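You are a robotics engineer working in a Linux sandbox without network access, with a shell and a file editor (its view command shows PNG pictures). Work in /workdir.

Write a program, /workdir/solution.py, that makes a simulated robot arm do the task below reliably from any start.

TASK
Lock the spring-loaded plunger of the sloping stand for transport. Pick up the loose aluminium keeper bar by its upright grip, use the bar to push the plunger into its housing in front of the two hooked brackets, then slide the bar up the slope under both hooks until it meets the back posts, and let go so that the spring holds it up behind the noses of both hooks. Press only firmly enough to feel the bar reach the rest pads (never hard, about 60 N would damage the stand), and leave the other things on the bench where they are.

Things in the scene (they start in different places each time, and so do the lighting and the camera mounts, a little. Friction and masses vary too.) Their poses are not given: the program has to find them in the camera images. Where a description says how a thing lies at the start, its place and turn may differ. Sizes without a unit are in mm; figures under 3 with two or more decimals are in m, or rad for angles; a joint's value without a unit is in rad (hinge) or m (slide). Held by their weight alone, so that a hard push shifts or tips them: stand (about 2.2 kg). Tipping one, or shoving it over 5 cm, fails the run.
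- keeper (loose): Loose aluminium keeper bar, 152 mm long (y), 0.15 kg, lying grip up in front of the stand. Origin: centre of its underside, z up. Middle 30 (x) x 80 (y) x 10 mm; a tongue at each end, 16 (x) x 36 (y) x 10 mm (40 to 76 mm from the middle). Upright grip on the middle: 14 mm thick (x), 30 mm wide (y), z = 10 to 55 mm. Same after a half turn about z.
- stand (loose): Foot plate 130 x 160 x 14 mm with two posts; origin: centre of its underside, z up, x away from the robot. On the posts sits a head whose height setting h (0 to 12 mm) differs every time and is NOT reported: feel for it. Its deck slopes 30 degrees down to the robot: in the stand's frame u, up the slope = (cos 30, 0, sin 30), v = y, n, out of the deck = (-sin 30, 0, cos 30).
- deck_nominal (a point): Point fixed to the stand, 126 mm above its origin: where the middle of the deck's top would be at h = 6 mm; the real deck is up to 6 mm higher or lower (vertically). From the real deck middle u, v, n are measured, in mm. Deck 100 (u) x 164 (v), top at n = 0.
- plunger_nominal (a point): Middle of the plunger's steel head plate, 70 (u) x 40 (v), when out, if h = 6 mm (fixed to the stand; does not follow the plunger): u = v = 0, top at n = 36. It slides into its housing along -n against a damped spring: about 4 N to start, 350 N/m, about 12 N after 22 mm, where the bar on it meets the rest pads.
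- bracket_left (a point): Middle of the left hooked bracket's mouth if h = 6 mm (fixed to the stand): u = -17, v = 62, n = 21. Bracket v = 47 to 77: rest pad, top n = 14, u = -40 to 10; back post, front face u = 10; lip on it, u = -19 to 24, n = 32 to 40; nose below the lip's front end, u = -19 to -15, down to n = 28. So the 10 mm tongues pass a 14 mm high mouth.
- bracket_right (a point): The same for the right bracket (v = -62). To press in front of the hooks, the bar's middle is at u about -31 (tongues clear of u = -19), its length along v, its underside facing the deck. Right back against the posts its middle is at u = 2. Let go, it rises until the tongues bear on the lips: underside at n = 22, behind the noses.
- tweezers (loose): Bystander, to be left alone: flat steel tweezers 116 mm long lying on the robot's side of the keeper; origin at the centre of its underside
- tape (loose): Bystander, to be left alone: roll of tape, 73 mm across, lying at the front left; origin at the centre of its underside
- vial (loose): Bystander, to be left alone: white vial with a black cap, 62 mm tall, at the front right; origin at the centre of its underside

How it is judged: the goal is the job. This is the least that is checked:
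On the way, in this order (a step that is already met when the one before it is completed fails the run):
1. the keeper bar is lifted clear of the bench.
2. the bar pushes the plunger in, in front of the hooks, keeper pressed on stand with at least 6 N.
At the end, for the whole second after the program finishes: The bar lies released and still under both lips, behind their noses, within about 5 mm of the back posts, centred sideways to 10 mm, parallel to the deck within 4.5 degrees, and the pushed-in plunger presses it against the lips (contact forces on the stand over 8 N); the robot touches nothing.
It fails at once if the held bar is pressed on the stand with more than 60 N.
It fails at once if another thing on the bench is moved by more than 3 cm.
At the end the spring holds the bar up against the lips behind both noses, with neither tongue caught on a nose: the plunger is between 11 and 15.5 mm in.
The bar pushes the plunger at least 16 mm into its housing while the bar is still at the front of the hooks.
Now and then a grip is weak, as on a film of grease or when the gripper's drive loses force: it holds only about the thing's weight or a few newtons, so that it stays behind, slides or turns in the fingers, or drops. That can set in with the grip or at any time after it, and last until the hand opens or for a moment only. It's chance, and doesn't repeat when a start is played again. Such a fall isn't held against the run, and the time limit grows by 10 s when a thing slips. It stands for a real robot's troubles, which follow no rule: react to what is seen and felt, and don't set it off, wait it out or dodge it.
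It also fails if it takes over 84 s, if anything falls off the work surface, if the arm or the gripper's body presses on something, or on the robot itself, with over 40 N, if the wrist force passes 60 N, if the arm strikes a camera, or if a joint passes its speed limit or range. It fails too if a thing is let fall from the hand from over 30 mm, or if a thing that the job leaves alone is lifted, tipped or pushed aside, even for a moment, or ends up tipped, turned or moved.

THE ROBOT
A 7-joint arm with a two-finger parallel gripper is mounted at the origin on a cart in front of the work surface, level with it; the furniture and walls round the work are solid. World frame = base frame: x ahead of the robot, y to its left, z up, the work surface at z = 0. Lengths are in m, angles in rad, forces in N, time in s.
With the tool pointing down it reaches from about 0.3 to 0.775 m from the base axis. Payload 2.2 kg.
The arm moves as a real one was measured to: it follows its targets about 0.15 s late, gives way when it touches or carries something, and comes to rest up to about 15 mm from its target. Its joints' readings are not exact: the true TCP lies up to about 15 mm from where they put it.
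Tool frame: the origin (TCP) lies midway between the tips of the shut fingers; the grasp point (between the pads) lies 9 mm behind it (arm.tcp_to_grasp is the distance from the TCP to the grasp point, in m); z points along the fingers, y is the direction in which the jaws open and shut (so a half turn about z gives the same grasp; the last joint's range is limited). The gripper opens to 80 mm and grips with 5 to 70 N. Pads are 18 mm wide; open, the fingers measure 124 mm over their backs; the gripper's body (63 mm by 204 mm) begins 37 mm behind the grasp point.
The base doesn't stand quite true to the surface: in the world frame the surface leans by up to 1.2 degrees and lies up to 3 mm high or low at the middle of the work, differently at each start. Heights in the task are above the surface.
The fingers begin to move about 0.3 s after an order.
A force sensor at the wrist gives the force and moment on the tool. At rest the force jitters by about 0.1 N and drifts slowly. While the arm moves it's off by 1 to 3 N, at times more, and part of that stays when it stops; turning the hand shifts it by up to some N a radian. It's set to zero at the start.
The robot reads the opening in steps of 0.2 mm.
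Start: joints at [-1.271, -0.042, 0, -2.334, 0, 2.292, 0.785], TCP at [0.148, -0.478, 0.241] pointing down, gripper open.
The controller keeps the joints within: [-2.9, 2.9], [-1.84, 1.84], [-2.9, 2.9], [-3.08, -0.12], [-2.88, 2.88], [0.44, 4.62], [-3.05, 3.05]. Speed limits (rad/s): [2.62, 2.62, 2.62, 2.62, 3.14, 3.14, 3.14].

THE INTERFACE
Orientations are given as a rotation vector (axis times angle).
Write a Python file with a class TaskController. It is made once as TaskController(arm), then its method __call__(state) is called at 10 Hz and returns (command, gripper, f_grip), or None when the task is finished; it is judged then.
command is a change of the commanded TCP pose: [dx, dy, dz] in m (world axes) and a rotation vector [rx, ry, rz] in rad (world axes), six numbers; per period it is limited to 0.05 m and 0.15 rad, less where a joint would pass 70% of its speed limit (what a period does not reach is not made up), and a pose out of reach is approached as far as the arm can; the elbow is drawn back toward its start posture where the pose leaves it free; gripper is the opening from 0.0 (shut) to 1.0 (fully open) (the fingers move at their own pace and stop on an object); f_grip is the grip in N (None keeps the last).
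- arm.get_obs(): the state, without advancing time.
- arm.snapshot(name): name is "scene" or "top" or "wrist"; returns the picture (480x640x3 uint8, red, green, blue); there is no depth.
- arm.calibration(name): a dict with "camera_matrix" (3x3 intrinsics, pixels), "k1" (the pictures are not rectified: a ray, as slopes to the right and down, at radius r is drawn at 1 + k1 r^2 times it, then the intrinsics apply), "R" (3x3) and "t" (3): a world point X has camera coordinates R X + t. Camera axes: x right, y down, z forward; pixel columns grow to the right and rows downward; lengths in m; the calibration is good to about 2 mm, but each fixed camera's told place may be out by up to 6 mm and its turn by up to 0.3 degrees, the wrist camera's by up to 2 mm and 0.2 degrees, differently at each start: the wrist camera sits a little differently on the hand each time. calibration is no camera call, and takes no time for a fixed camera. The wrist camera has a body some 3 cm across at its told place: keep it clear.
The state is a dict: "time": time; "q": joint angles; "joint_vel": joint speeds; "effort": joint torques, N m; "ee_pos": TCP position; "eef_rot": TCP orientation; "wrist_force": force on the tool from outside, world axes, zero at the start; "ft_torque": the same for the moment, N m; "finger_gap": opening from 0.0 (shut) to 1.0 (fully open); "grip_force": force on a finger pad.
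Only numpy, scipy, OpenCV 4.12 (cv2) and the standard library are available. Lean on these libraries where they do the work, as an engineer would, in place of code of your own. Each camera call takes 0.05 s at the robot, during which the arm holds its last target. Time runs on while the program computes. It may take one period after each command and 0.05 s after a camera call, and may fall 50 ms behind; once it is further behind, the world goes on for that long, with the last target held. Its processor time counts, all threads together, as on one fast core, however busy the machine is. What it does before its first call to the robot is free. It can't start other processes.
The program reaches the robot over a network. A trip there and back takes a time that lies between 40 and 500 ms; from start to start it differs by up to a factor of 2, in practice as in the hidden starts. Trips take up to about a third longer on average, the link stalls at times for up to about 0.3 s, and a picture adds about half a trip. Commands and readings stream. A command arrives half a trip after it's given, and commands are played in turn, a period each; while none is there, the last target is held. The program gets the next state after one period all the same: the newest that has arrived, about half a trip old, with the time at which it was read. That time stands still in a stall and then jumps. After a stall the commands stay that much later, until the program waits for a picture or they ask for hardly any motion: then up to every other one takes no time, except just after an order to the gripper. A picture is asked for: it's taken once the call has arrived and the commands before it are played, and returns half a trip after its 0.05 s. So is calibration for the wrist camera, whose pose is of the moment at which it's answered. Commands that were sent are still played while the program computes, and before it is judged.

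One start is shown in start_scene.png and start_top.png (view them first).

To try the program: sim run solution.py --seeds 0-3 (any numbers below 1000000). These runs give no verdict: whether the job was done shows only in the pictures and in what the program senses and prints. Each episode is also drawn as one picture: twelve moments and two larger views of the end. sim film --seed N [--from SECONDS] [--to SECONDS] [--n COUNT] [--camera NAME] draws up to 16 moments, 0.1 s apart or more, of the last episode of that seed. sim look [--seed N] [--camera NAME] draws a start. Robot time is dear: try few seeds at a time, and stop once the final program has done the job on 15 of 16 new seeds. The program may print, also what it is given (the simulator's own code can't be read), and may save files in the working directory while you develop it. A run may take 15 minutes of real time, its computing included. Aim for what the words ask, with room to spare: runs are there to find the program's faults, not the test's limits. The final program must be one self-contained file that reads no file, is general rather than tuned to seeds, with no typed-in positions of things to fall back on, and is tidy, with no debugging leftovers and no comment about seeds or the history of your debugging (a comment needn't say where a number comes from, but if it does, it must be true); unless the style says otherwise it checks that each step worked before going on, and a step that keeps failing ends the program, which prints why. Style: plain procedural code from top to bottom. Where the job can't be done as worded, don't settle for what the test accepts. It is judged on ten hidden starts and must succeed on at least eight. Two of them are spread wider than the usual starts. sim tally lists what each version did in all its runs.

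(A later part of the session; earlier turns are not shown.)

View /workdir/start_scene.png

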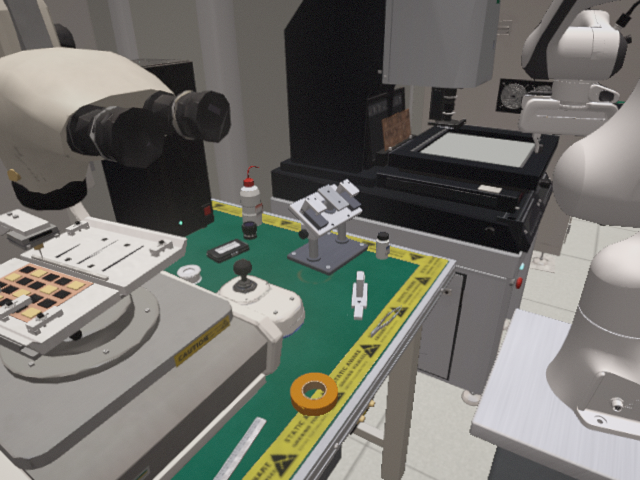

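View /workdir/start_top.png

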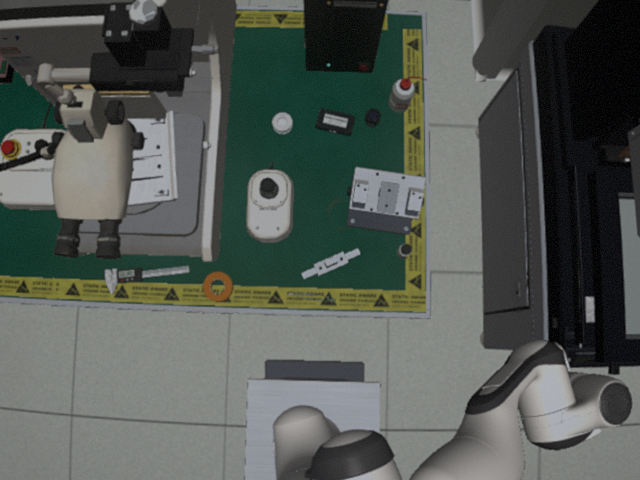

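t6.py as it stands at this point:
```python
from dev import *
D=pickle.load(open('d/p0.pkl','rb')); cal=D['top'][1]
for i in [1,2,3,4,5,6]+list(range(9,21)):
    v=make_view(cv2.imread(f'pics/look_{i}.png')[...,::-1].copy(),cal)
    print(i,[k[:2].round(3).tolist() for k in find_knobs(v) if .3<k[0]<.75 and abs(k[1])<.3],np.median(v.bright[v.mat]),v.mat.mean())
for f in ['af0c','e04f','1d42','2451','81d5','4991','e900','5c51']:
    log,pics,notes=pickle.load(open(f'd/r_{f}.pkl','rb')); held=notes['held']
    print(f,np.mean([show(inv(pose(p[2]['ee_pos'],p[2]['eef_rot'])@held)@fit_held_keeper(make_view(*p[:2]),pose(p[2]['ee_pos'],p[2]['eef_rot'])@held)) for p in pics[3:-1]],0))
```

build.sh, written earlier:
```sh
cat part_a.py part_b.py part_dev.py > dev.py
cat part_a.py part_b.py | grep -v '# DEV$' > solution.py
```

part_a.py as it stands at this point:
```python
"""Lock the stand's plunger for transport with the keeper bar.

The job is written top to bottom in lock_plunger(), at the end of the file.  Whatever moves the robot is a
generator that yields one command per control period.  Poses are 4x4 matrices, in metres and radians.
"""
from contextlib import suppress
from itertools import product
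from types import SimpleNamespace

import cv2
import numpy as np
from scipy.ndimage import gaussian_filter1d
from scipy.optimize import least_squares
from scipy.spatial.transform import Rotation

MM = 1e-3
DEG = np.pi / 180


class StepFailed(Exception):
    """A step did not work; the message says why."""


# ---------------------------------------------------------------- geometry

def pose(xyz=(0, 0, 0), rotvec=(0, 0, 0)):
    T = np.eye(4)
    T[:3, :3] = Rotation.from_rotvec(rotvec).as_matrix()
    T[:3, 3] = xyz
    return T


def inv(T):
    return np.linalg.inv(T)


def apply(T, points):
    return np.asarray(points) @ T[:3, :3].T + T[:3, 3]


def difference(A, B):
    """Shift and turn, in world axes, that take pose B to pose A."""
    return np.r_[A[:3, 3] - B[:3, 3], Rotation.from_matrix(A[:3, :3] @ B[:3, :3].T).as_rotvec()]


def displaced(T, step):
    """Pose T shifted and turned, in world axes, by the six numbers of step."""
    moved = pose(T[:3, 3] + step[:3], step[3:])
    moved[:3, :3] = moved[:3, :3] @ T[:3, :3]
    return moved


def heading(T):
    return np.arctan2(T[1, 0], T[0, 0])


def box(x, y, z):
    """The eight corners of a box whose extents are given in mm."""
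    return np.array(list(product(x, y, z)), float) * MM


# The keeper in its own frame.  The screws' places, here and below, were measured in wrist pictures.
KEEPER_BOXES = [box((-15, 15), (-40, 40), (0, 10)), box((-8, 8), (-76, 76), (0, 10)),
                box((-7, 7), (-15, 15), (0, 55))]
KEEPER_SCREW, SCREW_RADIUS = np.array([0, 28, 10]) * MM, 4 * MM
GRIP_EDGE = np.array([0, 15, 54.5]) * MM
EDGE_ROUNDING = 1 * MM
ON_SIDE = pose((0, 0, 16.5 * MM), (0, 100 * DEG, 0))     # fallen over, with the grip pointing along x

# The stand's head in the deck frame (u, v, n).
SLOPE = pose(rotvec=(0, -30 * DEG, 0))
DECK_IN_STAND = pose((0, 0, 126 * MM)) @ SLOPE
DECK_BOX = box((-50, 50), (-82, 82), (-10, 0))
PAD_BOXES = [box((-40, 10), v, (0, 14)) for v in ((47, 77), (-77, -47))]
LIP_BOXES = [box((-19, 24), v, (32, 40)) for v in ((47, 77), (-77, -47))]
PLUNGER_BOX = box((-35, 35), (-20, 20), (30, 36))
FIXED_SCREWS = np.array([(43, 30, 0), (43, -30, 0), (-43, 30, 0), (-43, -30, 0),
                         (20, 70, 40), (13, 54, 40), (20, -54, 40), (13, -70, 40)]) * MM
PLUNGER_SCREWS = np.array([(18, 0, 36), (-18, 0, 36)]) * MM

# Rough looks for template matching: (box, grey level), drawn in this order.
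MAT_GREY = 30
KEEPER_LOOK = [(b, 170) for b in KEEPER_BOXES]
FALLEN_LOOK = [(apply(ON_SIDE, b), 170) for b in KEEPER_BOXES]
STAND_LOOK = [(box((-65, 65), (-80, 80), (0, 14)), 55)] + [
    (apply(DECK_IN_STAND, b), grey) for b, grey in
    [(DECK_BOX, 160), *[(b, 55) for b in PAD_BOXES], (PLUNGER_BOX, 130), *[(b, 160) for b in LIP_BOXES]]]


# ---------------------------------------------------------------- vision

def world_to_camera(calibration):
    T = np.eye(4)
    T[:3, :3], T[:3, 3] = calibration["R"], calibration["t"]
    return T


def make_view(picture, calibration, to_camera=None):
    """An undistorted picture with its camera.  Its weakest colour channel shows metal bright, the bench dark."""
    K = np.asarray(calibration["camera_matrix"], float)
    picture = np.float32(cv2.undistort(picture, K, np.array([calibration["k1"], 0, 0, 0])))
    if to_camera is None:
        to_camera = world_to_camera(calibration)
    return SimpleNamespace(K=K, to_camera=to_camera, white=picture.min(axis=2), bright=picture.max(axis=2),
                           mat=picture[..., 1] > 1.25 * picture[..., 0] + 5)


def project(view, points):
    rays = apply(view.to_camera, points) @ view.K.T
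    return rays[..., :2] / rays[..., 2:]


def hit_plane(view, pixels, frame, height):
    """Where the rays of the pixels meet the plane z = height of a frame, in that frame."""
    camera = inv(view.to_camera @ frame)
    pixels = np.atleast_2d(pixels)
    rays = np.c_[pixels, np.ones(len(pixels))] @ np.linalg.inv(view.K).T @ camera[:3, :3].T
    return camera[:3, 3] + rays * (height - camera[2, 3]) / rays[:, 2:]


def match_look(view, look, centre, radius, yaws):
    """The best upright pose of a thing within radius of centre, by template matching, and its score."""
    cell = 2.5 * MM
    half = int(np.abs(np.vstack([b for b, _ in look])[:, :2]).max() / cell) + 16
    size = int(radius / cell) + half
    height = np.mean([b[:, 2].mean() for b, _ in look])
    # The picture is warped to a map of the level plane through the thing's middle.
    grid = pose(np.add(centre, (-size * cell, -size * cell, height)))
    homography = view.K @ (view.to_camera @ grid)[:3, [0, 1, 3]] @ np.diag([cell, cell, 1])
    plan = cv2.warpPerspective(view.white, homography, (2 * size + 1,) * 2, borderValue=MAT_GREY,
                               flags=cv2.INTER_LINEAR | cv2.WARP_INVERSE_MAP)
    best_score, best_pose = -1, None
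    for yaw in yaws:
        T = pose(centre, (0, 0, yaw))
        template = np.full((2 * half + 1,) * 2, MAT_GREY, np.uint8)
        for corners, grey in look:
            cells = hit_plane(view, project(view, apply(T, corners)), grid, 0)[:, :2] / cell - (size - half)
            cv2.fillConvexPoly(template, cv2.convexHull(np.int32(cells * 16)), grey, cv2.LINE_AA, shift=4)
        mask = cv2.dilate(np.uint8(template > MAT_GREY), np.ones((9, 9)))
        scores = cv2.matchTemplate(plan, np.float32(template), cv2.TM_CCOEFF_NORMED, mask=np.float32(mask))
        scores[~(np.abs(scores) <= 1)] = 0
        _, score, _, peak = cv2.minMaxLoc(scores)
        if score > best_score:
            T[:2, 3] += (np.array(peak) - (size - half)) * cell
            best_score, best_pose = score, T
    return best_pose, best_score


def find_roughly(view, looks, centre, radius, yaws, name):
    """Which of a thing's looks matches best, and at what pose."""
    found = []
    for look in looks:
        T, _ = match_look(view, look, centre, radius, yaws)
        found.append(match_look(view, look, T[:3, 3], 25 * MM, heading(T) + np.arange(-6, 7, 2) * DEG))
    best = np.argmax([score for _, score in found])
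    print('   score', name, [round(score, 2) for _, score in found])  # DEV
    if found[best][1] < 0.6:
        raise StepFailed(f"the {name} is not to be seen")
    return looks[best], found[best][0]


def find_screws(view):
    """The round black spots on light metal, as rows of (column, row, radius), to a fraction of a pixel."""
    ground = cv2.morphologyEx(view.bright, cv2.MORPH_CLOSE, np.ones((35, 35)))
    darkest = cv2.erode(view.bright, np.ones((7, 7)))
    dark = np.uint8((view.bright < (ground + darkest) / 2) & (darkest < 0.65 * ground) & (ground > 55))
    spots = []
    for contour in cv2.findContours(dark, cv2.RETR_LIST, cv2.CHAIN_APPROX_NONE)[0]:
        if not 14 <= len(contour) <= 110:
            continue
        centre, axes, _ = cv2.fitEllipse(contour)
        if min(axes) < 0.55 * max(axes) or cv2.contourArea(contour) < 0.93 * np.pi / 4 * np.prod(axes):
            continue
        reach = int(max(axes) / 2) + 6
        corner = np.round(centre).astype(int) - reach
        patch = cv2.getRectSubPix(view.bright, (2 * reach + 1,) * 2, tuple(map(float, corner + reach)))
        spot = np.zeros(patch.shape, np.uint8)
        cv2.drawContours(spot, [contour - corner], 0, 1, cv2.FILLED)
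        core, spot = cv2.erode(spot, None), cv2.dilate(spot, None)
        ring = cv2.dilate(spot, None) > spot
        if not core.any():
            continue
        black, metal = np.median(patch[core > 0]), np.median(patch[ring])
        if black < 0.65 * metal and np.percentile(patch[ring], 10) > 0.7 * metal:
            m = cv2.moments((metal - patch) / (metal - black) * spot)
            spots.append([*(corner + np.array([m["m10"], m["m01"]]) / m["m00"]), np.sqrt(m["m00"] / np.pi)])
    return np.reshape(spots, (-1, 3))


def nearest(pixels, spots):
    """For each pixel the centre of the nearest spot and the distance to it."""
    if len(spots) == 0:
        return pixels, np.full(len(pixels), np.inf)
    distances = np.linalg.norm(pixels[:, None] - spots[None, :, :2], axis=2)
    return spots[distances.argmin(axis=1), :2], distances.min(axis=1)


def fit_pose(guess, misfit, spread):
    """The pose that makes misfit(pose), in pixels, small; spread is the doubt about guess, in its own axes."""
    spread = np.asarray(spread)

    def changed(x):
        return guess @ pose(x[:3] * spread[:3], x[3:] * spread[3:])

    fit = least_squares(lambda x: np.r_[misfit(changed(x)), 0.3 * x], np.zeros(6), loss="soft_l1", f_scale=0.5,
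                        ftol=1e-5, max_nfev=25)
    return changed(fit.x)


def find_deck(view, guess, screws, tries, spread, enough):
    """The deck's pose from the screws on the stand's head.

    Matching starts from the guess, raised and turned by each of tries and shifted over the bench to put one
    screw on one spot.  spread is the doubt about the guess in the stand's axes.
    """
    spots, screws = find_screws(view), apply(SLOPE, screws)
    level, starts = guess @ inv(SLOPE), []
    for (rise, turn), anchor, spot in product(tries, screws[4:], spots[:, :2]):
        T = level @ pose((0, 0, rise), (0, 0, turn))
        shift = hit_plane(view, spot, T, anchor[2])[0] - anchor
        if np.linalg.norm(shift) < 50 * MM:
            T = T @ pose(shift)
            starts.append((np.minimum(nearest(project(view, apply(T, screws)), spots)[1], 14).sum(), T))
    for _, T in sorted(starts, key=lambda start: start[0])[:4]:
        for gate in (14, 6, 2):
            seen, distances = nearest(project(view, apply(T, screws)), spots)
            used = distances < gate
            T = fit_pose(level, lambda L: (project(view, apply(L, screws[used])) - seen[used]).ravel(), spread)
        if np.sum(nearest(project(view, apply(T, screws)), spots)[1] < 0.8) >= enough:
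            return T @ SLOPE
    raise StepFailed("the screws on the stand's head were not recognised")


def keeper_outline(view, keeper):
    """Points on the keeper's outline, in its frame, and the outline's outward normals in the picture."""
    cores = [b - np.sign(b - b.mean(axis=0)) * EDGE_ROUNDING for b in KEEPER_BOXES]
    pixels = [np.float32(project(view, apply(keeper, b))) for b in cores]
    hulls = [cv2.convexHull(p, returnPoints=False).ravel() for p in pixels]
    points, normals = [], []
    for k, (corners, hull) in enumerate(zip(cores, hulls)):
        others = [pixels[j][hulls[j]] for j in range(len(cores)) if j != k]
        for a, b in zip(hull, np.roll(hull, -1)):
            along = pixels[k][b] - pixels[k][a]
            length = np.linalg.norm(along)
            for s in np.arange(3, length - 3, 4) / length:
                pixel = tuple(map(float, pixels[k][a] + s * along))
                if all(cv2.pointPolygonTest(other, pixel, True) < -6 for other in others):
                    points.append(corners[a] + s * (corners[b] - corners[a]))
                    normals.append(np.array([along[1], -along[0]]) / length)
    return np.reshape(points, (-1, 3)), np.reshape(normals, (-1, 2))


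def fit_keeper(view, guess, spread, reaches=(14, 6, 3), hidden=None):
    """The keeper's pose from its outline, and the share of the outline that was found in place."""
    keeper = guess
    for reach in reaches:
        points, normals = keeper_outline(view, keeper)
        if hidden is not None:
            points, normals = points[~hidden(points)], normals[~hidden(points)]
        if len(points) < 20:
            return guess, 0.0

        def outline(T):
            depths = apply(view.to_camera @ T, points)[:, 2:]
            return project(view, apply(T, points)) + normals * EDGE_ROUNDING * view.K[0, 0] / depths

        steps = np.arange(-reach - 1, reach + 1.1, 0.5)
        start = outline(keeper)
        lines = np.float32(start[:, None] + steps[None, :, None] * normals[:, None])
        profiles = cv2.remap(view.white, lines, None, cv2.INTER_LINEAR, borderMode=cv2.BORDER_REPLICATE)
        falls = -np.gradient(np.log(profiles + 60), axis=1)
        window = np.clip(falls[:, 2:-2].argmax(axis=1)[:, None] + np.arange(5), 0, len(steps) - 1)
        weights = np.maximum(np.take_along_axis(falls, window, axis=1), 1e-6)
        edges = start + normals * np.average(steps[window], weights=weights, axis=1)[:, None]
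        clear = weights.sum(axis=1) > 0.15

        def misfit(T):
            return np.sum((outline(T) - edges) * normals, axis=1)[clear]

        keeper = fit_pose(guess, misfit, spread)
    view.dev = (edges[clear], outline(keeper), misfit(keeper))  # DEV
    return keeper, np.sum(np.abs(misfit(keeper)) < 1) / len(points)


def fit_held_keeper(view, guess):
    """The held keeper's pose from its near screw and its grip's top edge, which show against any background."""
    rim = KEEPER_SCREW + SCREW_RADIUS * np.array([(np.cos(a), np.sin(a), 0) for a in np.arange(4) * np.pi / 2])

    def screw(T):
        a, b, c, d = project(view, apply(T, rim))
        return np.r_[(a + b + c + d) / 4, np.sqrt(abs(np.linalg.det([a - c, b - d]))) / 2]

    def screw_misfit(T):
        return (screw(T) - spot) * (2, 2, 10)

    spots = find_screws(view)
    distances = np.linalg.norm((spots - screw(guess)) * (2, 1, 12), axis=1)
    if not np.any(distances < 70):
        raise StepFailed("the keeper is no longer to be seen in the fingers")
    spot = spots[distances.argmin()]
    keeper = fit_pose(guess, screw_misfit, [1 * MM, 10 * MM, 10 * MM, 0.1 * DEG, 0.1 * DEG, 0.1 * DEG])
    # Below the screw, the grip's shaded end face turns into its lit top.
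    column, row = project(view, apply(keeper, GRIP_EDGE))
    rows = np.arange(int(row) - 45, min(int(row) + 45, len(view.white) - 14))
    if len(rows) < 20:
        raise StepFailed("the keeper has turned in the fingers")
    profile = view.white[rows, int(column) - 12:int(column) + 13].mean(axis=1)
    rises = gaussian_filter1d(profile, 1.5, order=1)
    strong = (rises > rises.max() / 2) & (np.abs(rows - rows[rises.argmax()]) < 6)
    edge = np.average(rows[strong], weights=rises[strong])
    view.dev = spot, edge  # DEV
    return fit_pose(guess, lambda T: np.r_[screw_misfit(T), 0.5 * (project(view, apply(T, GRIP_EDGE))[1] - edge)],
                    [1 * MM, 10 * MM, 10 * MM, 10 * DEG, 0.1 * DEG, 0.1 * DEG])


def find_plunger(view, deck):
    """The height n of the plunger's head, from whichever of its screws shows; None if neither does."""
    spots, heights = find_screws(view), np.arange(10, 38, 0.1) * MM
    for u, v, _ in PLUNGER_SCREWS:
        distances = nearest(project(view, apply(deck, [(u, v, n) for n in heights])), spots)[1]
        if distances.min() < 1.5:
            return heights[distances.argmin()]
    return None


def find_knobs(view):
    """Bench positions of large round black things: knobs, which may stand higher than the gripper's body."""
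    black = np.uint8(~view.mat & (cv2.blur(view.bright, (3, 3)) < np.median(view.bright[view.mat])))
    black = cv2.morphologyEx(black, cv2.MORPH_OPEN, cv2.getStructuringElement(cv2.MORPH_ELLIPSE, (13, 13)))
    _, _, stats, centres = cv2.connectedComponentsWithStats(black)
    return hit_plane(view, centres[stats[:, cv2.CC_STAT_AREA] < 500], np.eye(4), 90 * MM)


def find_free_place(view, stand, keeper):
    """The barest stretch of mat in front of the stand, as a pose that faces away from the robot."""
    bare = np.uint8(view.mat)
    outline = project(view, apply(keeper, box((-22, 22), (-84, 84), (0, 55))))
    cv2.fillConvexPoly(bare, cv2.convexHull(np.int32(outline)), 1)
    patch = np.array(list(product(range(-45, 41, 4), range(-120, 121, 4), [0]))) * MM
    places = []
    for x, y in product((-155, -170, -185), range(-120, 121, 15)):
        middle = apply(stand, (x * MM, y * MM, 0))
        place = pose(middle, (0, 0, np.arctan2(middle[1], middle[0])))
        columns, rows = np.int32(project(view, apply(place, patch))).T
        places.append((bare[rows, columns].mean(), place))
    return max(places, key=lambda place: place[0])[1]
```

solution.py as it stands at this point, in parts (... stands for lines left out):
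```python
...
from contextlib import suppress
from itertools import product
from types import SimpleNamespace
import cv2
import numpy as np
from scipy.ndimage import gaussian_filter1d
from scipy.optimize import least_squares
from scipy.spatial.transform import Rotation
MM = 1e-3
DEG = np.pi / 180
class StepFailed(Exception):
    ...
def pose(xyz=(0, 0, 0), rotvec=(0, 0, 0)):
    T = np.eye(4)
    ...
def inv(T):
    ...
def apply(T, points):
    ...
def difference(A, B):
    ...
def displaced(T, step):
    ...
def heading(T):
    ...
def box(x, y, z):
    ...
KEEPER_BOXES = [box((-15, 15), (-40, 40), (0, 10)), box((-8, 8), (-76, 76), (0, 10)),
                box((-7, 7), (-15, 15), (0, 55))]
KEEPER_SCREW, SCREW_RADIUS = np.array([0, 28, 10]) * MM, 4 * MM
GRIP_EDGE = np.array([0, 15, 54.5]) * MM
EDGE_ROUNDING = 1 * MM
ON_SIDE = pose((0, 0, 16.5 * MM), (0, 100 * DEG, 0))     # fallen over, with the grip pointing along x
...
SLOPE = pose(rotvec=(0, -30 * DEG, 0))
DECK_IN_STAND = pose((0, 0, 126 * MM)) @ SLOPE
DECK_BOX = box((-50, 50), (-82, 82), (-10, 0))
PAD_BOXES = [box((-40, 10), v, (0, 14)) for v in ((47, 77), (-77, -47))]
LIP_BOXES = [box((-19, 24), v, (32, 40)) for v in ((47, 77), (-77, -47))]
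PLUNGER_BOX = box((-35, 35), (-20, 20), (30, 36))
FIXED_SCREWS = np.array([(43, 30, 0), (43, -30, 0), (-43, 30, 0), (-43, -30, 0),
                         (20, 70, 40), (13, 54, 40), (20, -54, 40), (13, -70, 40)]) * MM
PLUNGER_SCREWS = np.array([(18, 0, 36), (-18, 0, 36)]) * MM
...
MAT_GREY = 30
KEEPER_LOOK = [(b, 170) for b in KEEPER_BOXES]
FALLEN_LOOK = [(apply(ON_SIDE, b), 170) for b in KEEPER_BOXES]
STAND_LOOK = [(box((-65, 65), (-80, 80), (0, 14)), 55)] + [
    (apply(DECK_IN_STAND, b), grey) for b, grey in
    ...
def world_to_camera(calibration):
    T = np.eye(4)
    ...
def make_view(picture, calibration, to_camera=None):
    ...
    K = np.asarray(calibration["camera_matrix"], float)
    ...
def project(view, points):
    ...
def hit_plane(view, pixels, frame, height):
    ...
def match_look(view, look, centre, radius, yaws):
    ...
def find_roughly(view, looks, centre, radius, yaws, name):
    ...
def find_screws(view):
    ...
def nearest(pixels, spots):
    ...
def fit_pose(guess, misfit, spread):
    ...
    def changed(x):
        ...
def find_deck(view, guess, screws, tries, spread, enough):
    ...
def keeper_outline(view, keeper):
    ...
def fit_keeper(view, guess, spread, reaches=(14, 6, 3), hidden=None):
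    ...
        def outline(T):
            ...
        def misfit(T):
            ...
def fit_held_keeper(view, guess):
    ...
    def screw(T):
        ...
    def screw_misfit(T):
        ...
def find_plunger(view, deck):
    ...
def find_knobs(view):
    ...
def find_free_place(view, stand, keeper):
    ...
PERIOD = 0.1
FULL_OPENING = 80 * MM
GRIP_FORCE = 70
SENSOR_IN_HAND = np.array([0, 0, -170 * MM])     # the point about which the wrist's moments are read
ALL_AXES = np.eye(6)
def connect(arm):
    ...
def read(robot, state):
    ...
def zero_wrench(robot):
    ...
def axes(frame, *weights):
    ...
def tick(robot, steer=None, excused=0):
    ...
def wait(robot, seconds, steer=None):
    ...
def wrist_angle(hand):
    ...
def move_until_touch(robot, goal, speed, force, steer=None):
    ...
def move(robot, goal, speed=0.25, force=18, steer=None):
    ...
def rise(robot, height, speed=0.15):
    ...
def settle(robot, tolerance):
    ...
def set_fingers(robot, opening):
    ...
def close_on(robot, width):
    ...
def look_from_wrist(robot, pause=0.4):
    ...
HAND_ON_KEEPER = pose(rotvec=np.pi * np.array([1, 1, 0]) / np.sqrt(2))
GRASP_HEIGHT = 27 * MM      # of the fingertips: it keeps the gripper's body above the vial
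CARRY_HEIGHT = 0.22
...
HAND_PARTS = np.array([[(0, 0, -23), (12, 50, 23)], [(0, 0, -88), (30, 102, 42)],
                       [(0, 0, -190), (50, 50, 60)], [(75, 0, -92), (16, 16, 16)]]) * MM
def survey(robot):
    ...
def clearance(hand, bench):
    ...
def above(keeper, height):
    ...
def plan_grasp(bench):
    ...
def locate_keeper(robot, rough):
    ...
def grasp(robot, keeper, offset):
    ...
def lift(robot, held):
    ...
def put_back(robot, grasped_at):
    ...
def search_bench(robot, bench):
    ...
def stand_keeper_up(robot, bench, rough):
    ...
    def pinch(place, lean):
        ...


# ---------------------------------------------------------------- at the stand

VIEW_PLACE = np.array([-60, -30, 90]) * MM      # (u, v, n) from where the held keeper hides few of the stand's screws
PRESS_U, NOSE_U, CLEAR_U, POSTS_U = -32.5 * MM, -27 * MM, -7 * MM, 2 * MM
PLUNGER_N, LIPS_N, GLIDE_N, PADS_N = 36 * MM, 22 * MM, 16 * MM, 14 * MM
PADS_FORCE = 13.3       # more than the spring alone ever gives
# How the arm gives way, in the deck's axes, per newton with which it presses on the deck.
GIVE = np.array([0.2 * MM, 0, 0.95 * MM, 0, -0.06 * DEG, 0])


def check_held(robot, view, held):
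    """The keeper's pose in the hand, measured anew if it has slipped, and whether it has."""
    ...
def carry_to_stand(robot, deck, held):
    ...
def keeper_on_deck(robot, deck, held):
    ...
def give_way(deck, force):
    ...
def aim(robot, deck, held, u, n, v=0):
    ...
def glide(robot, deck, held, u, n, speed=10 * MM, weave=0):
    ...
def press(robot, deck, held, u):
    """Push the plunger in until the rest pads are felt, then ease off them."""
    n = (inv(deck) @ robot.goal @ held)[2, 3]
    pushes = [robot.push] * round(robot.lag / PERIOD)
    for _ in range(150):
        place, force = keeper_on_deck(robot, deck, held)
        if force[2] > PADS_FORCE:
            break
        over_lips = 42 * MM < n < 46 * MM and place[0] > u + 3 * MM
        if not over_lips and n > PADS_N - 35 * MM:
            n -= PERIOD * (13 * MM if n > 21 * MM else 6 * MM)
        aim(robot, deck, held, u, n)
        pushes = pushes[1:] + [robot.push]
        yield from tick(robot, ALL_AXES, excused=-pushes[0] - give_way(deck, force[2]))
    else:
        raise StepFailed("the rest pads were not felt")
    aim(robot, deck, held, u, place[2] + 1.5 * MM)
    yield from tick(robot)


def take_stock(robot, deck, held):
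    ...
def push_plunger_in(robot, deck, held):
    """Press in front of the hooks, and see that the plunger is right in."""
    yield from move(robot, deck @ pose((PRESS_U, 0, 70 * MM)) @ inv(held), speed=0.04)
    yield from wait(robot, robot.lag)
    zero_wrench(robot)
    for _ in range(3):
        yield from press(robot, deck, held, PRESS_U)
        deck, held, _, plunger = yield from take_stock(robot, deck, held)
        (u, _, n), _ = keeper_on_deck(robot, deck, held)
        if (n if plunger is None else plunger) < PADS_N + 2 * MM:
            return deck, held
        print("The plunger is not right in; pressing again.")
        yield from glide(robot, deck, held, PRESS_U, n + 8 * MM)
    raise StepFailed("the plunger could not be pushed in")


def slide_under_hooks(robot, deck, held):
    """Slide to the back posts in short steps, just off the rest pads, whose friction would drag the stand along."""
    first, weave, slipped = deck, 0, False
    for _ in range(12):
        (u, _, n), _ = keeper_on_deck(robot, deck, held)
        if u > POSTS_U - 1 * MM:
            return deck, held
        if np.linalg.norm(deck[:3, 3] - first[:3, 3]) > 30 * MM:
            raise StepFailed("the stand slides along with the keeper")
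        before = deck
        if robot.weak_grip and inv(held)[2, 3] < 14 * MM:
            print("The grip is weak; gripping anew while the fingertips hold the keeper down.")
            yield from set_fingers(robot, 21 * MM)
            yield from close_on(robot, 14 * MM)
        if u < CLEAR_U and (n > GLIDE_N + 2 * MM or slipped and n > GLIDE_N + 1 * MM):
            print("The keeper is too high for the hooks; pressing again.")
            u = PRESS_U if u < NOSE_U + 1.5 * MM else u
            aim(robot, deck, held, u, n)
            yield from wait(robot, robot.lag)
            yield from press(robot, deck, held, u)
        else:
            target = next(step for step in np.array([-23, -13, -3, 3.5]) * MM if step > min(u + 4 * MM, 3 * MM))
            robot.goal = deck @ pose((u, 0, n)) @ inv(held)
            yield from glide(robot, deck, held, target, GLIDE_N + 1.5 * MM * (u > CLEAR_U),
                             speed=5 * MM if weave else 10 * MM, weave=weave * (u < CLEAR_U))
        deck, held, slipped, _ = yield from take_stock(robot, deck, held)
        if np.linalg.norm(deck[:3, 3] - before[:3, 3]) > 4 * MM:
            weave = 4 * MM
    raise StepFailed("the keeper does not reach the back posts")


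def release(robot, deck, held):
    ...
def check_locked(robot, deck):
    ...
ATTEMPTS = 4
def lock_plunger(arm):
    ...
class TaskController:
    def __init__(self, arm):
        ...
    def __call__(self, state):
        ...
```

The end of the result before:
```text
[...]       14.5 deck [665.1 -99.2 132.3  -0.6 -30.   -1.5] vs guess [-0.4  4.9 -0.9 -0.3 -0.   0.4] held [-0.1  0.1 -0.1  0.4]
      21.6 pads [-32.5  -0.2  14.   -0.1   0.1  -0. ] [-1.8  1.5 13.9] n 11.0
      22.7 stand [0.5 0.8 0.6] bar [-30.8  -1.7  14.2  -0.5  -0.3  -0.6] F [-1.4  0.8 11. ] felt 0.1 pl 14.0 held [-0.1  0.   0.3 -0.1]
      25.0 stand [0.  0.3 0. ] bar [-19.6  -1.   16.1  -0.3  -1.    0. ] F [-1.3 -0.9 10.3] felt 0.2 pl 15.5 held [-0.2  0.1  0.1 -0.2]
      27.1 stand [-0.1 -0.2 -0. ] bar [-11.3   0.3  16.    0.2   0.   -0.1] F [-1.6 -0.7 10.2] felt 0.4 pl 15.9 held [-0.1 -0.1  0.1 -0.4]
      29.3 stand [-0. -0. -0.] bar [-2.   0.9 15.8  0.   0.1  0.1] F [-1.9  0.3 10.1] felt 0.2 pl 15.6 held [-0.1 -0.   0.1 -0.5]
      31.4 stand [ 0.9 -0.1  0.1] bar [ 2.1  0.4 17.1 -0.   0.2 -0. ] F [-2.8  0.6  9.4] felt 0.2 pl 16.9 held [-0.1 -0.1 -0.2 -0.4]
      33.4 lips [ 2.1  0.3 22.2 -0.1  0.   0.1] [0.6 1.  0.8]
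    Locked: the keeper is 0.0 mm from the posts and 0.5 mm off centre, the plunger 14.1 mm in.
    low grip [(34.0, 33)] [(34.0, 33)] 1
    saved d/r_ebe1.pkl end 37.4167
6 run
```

```bash
cd /workdir; python3 - <<'E'
s=open('part_a.py').read()
s=s.replace("""    black = np.uint8(~view.mat & (cv2.blur(view.bright, (3, 3)) < np.median(view.bright[view.mat])))
""","""    ground = cv2.morphologyEx(view.white, cv2.MORPH_CLOSE, np.ones((27, 27)))
    black = np.uint8(view.bright < 0.55 * ground)
""").replace("large round black things: knobs,","round black knobs on light things,")
open('part_a.py','w').write(s)
s=open('part_b.py').read()
i=s.index('def glide'); j=s.index('def press')
s=s[:i]+'''def glide(robot, deck, held, u, n):
    """Ease the keeper to the height n and up the slope to u, never pushing hard enough to tip the stand.

    Until it nears the posts it weaves from side to side.  That turns most of the friction sideways, where it
    does not add to the spring's shove on the stand.
    """
    start = keeper_on_deck(robot, deck, held)[0][0]
    weave = WEAVE * (start < CLEAR_U)
    steer = axes(deck, 1, weave == 0, 1, 1, 1, 1)
    count = 4 * max(2, round(abs(u - start) / (2.2 * MM)))
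    for k in range(1, count + 1):
        aim(robot, deck, held, np.interp(k, [2, count], [start, u]), n, v=weave * np.sin(k * np.pi / 4))
        yield from tick(robot, steer)
        place, force = keeper_on_deck(robot, deck, held)
        if force[0] < -6:
            aim(robot, deck, held, place[0], n)
            return
    yield from wait(robot, robot.lag, steer)


'''+s[j:]
s=s.replace("PADS_FORCE = 13.3 ","WEAVE = 4 * MM\nPADS_FORCE = 13.3 ")
s=s.replace("""        if force[2] > PADS_FORCE:
            break
""","""        # Going on past the pads' height under the spring's whole force would only shove the stand.
        if force[2] > PADS_FORCE or force[2] > 10.5 and place[2] < PADS_N - 3 * MM:
            break
""")
s=s.replace("""        yield from glide(robot, deck, held, PRESS_U, n + 8 * MM)
""","""        aim(robot, deck, held, PRESS_U, n + 5 * MM * (u > NOSE_U))
        yield from wait(robot, robot.lag)
""")
s=s.replace("first, weave, slipped = deck, 0, False","first, slipped = deck, False").replace("        before = deck\n","")
s=s.replace("""            robot.goal = deck @ pose((u, 0, n)) @ inv(held)
            yield from glide(robot, deck, held, target, GLIDE_N + 1.5 * MM * (u > CLEAR_U),
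                             speed=5 * MM if weave else 10 * MM, weave=weave * (u < CLEAR_U))
""","""            yield from glide(robot, deck, held, target, GLIDE_N + 1.5 * MM * (u > CLEAR_U))
""")
s=s.replace("""        if np.linalg.norm(deck[:3, 3] - before[:3, 3]) > 4 * MM:
            weave = 4 * MM
""","")
s=s.replace("[-23, -13, -3, 3.5]","[-24, -14, -4, 3.5]")
open('part_b.py','w').write(s)
E
cat > part_fault.py <<'E'

_TC2 = TaskController
class TaskController(_TC2):
    """Test harness: loosens the fingers once, at a chosen moment."""
    left = None
    def __call__(self, state):
        r = super().__call__(state)
        if r is None: return r
        names, g = [], self.job
        while g is not None and hasattr(g, 'gi_code'):
            names.append(g.gi_code.co_name); g = g.gi_yieldfrom
        rb = DEV.robot
        if self.left is None and eval(FAULT[0]):
            self.left = FAULT[2]; print('   >>> FAULT', rb.time, names)
        if self.left:
            self.left -= 1
            return r[0], FAULT[1] / 80, FAULT[3]
        return r
E
cat > fault.sh <<'E'
# usage: fault.sh seed 'cond' opening ticks force
sh build.sh; (cat dev.py; echo "FAULT=(\"$2\",$3,$4,$5)"; cat part_fault.py) > devf.py; sim run devf.py --seeds $1 | grep -v -e printed
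E
sh build.sh; python3 t6.py | head -18;  sim run dev.py --seeds 8 | grep -v -e score -e drawn -e printed; sh fault.sh 7 "'carry_to_stand' in names and 'rise' not in names and rb.goal[0,3]>0.54" 25 5 70
```

```text
1 [[0.745, -0.037], [0.602, 0.119]] 66.0 0.14629557291666667
2 [[0.627, 0.147]] 66.0 0.145595703125
3 [[0.614, 0.134]] 65.0 0.14142903645833332
4 [[0.615, 0.127], [0.611, 0.045]] 68.0 0.14342447916666667
5 [[0.585, 0.145]] 60.0 0.14083333333333334
6 [[0.602, 0.134], [0.539, 0.055]] 59.0 0.14129557291666667
9 [[0.623, 0.136]] 58.0 0.14257486979166667
10 [[0.623, 0.16]] 60.0 0.14081705729166666
11 [[0.599, 0.142]] 62.0 0.14108723958333333
12 [[0.612, 0.115]] 57.0 0.144873046875
13 [[0.609, 0.155]] 72.0 0.13675455729166666
14 [[0.592, 0.128]] 62.0 0.14485026041666665
15 [[0.744, -0.03], [0.61, 0.137]] 57.0 0.14065104166666667
16 [[0.626, 0.129]] 62.0 0.14272135416666668
17 [[0.595, 0.133]] 72.0 0.14680338541666665
18 [[0.609, 0.128]] 63.0 0.14900065104166665
19 [[0.615, 0.125]] 66.0 0.14735026041666666
20 [[0.622, 0.134]] 58.0 0.14417643229166666
seed 8: ran (40.08 s, 1.09 s of it while the program computed)
  peaks (forces smoothed over 0.04 s; joint_speed as a share of its limit): {'wrist_N': 13.89, 'joint_speed': 0.44}
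    lag 0.44
      knobs [[0.597, 0.117]] free [467.9 -76.7   0.    0.    0.   -9.3]
      grasp clearance 24 shift 0.0 twist 0 yaw 64
      4.6 keeper [458.5 -33.2   7.7   0.8   0.1 -27.6] share 0.98 vs top [ 5.1  2.4  7.7  0.8  0.1 -1.6]
      7.0 settled [-0.7 -1.6  1.1  0.   0.1  0.1]
      9.6 held [-0.   0.4 28.1 -0.5  0.   0. ] change [-0.3  2.  -2.5 -1.2  0.  -0.1] share 0.9 grip 69.97655510902405
      14.0 deck [627.5 -84.8 135.2  -0.1 -30.4  -4.3] vs guess [ 0.   2.8  1.7 -0.3 -0.4 -0.3] held [-0.1 -0.3 -1.3  0.4]
      21.5 pads [-29.8  -0.4  11.4  -0.1  -0.3  -0. ] [ 0.1 -0.  13.4] n 8.0
      22.5 stand [3.7 0.9 0.1] bar [-31.4  -1.2  13.5  -0.1  -0.6  -0.1] F [-0.3  0.  12.4] felt -0.1 pl 13.8 held [-0.1 -0.2 -0.9  0.2]
      24.9 stand [ 0.4  0.  -0.1] bar [-22.    1.3  15.4   0.3  -0.2   0. ] F [-1.2  0.3  9.9] felt 0.2 pl 15.0 held [-0.1 -0.3 -1.6  0.1]
      27.7 stand [ 0.1  0.  -0. ] bar [-13.4  -1.2  16.   -0.1   0.1  -0.2] F [-1.4 -0.2  9.9] felt 0.1 pl 15.7 held [-0.1 -0.2 -1.3  0.2]
      30.5 stand [ 0. -0. -0.] bar [-4.1 -1.3 17.4 -0.   0.1  0. ] F [-1.6 -0.6  9.4] felt -0.0 pl 17.1 held [-0.1 -0.2 -1.2  0.1]
      32.9 stand [2.6 0.1 0.2] bar [ 2.   0.5 19.  -0.1  0.1  0.1] F [-1.7 -0.4  8.9] felt -0.2 pl 18.8 held [-0.1 -0.2 -1.4  0.3]
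      34.8 lips [ 3.4  0.4 21.5 -0.1 -0.1 -0.1] [ 1.  -0.6  0.4]
    Locked: the keeper is 0.1 mm from the posts and 0.7 mm off centre, the plunger 14.1 mm in.
    low grip [] [] 0
    saved d/r_2dc2.pkl end 38.6
1 run
seed 7: ran (28.84 s, 1.32 s of it while the program computed)
  peaks (forces smoothed over 0.04 s; joint_speed as a share of its limit): {'wrist_N': 23.42, 'joint_speed': 0.43}
    lag 0.5
       score stand [0.93]
       score keeper [0.93]
      knobs [[0.596, 0.119]] free [497.5 -77.5   0.    0.    0.   -8.9]
      grasp clearance 39 shift 0.0 twist 0 yaw 28
       score keeper [0.91]
      4.3 keeper [ 490.1 -128.8    6.5    2.1    0.4  -61.5] share 0.97 vs top [6.9 4.9 6.5 2.1 0.4 0.5]
      6.8 settled [-1.8 -1.4  1.  -0.2 -0.4  0.5]
      10.0 held [ 0.   2.9 27.9  0.5  0.   0. ] change [-0.   2.1 -1.5 -1.4 -0.1  0.1] share 0.9 grip 69.8934817314148
       >>> FAULT 12.9917 ['lock_plunger', 'carry_to_stand', 'move', 'move_until_touch', 'tick']
    Starting again: the keeper is no longer to be seen in the fingers.
       at 14.9417
       score fallen keeper [0.6, 0.84]
       score fallen keeper [0.81]
      23.2 fallen [ 468.  -120.8   11.6    5.    18.5  -80.9] share 0.98 lean 29.999999999999996
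    Stopped: the hand met something on its way.
    low grip [(13.8, 6), (15.8, 0), (15.8, 0)] [(15.8, 0), (15.8, 0)] 3
    saved d/r_28d6.pkl end 27.2167
seed 7 drawn, picture: /workdir/pics/film_21_7.png
1 run
```

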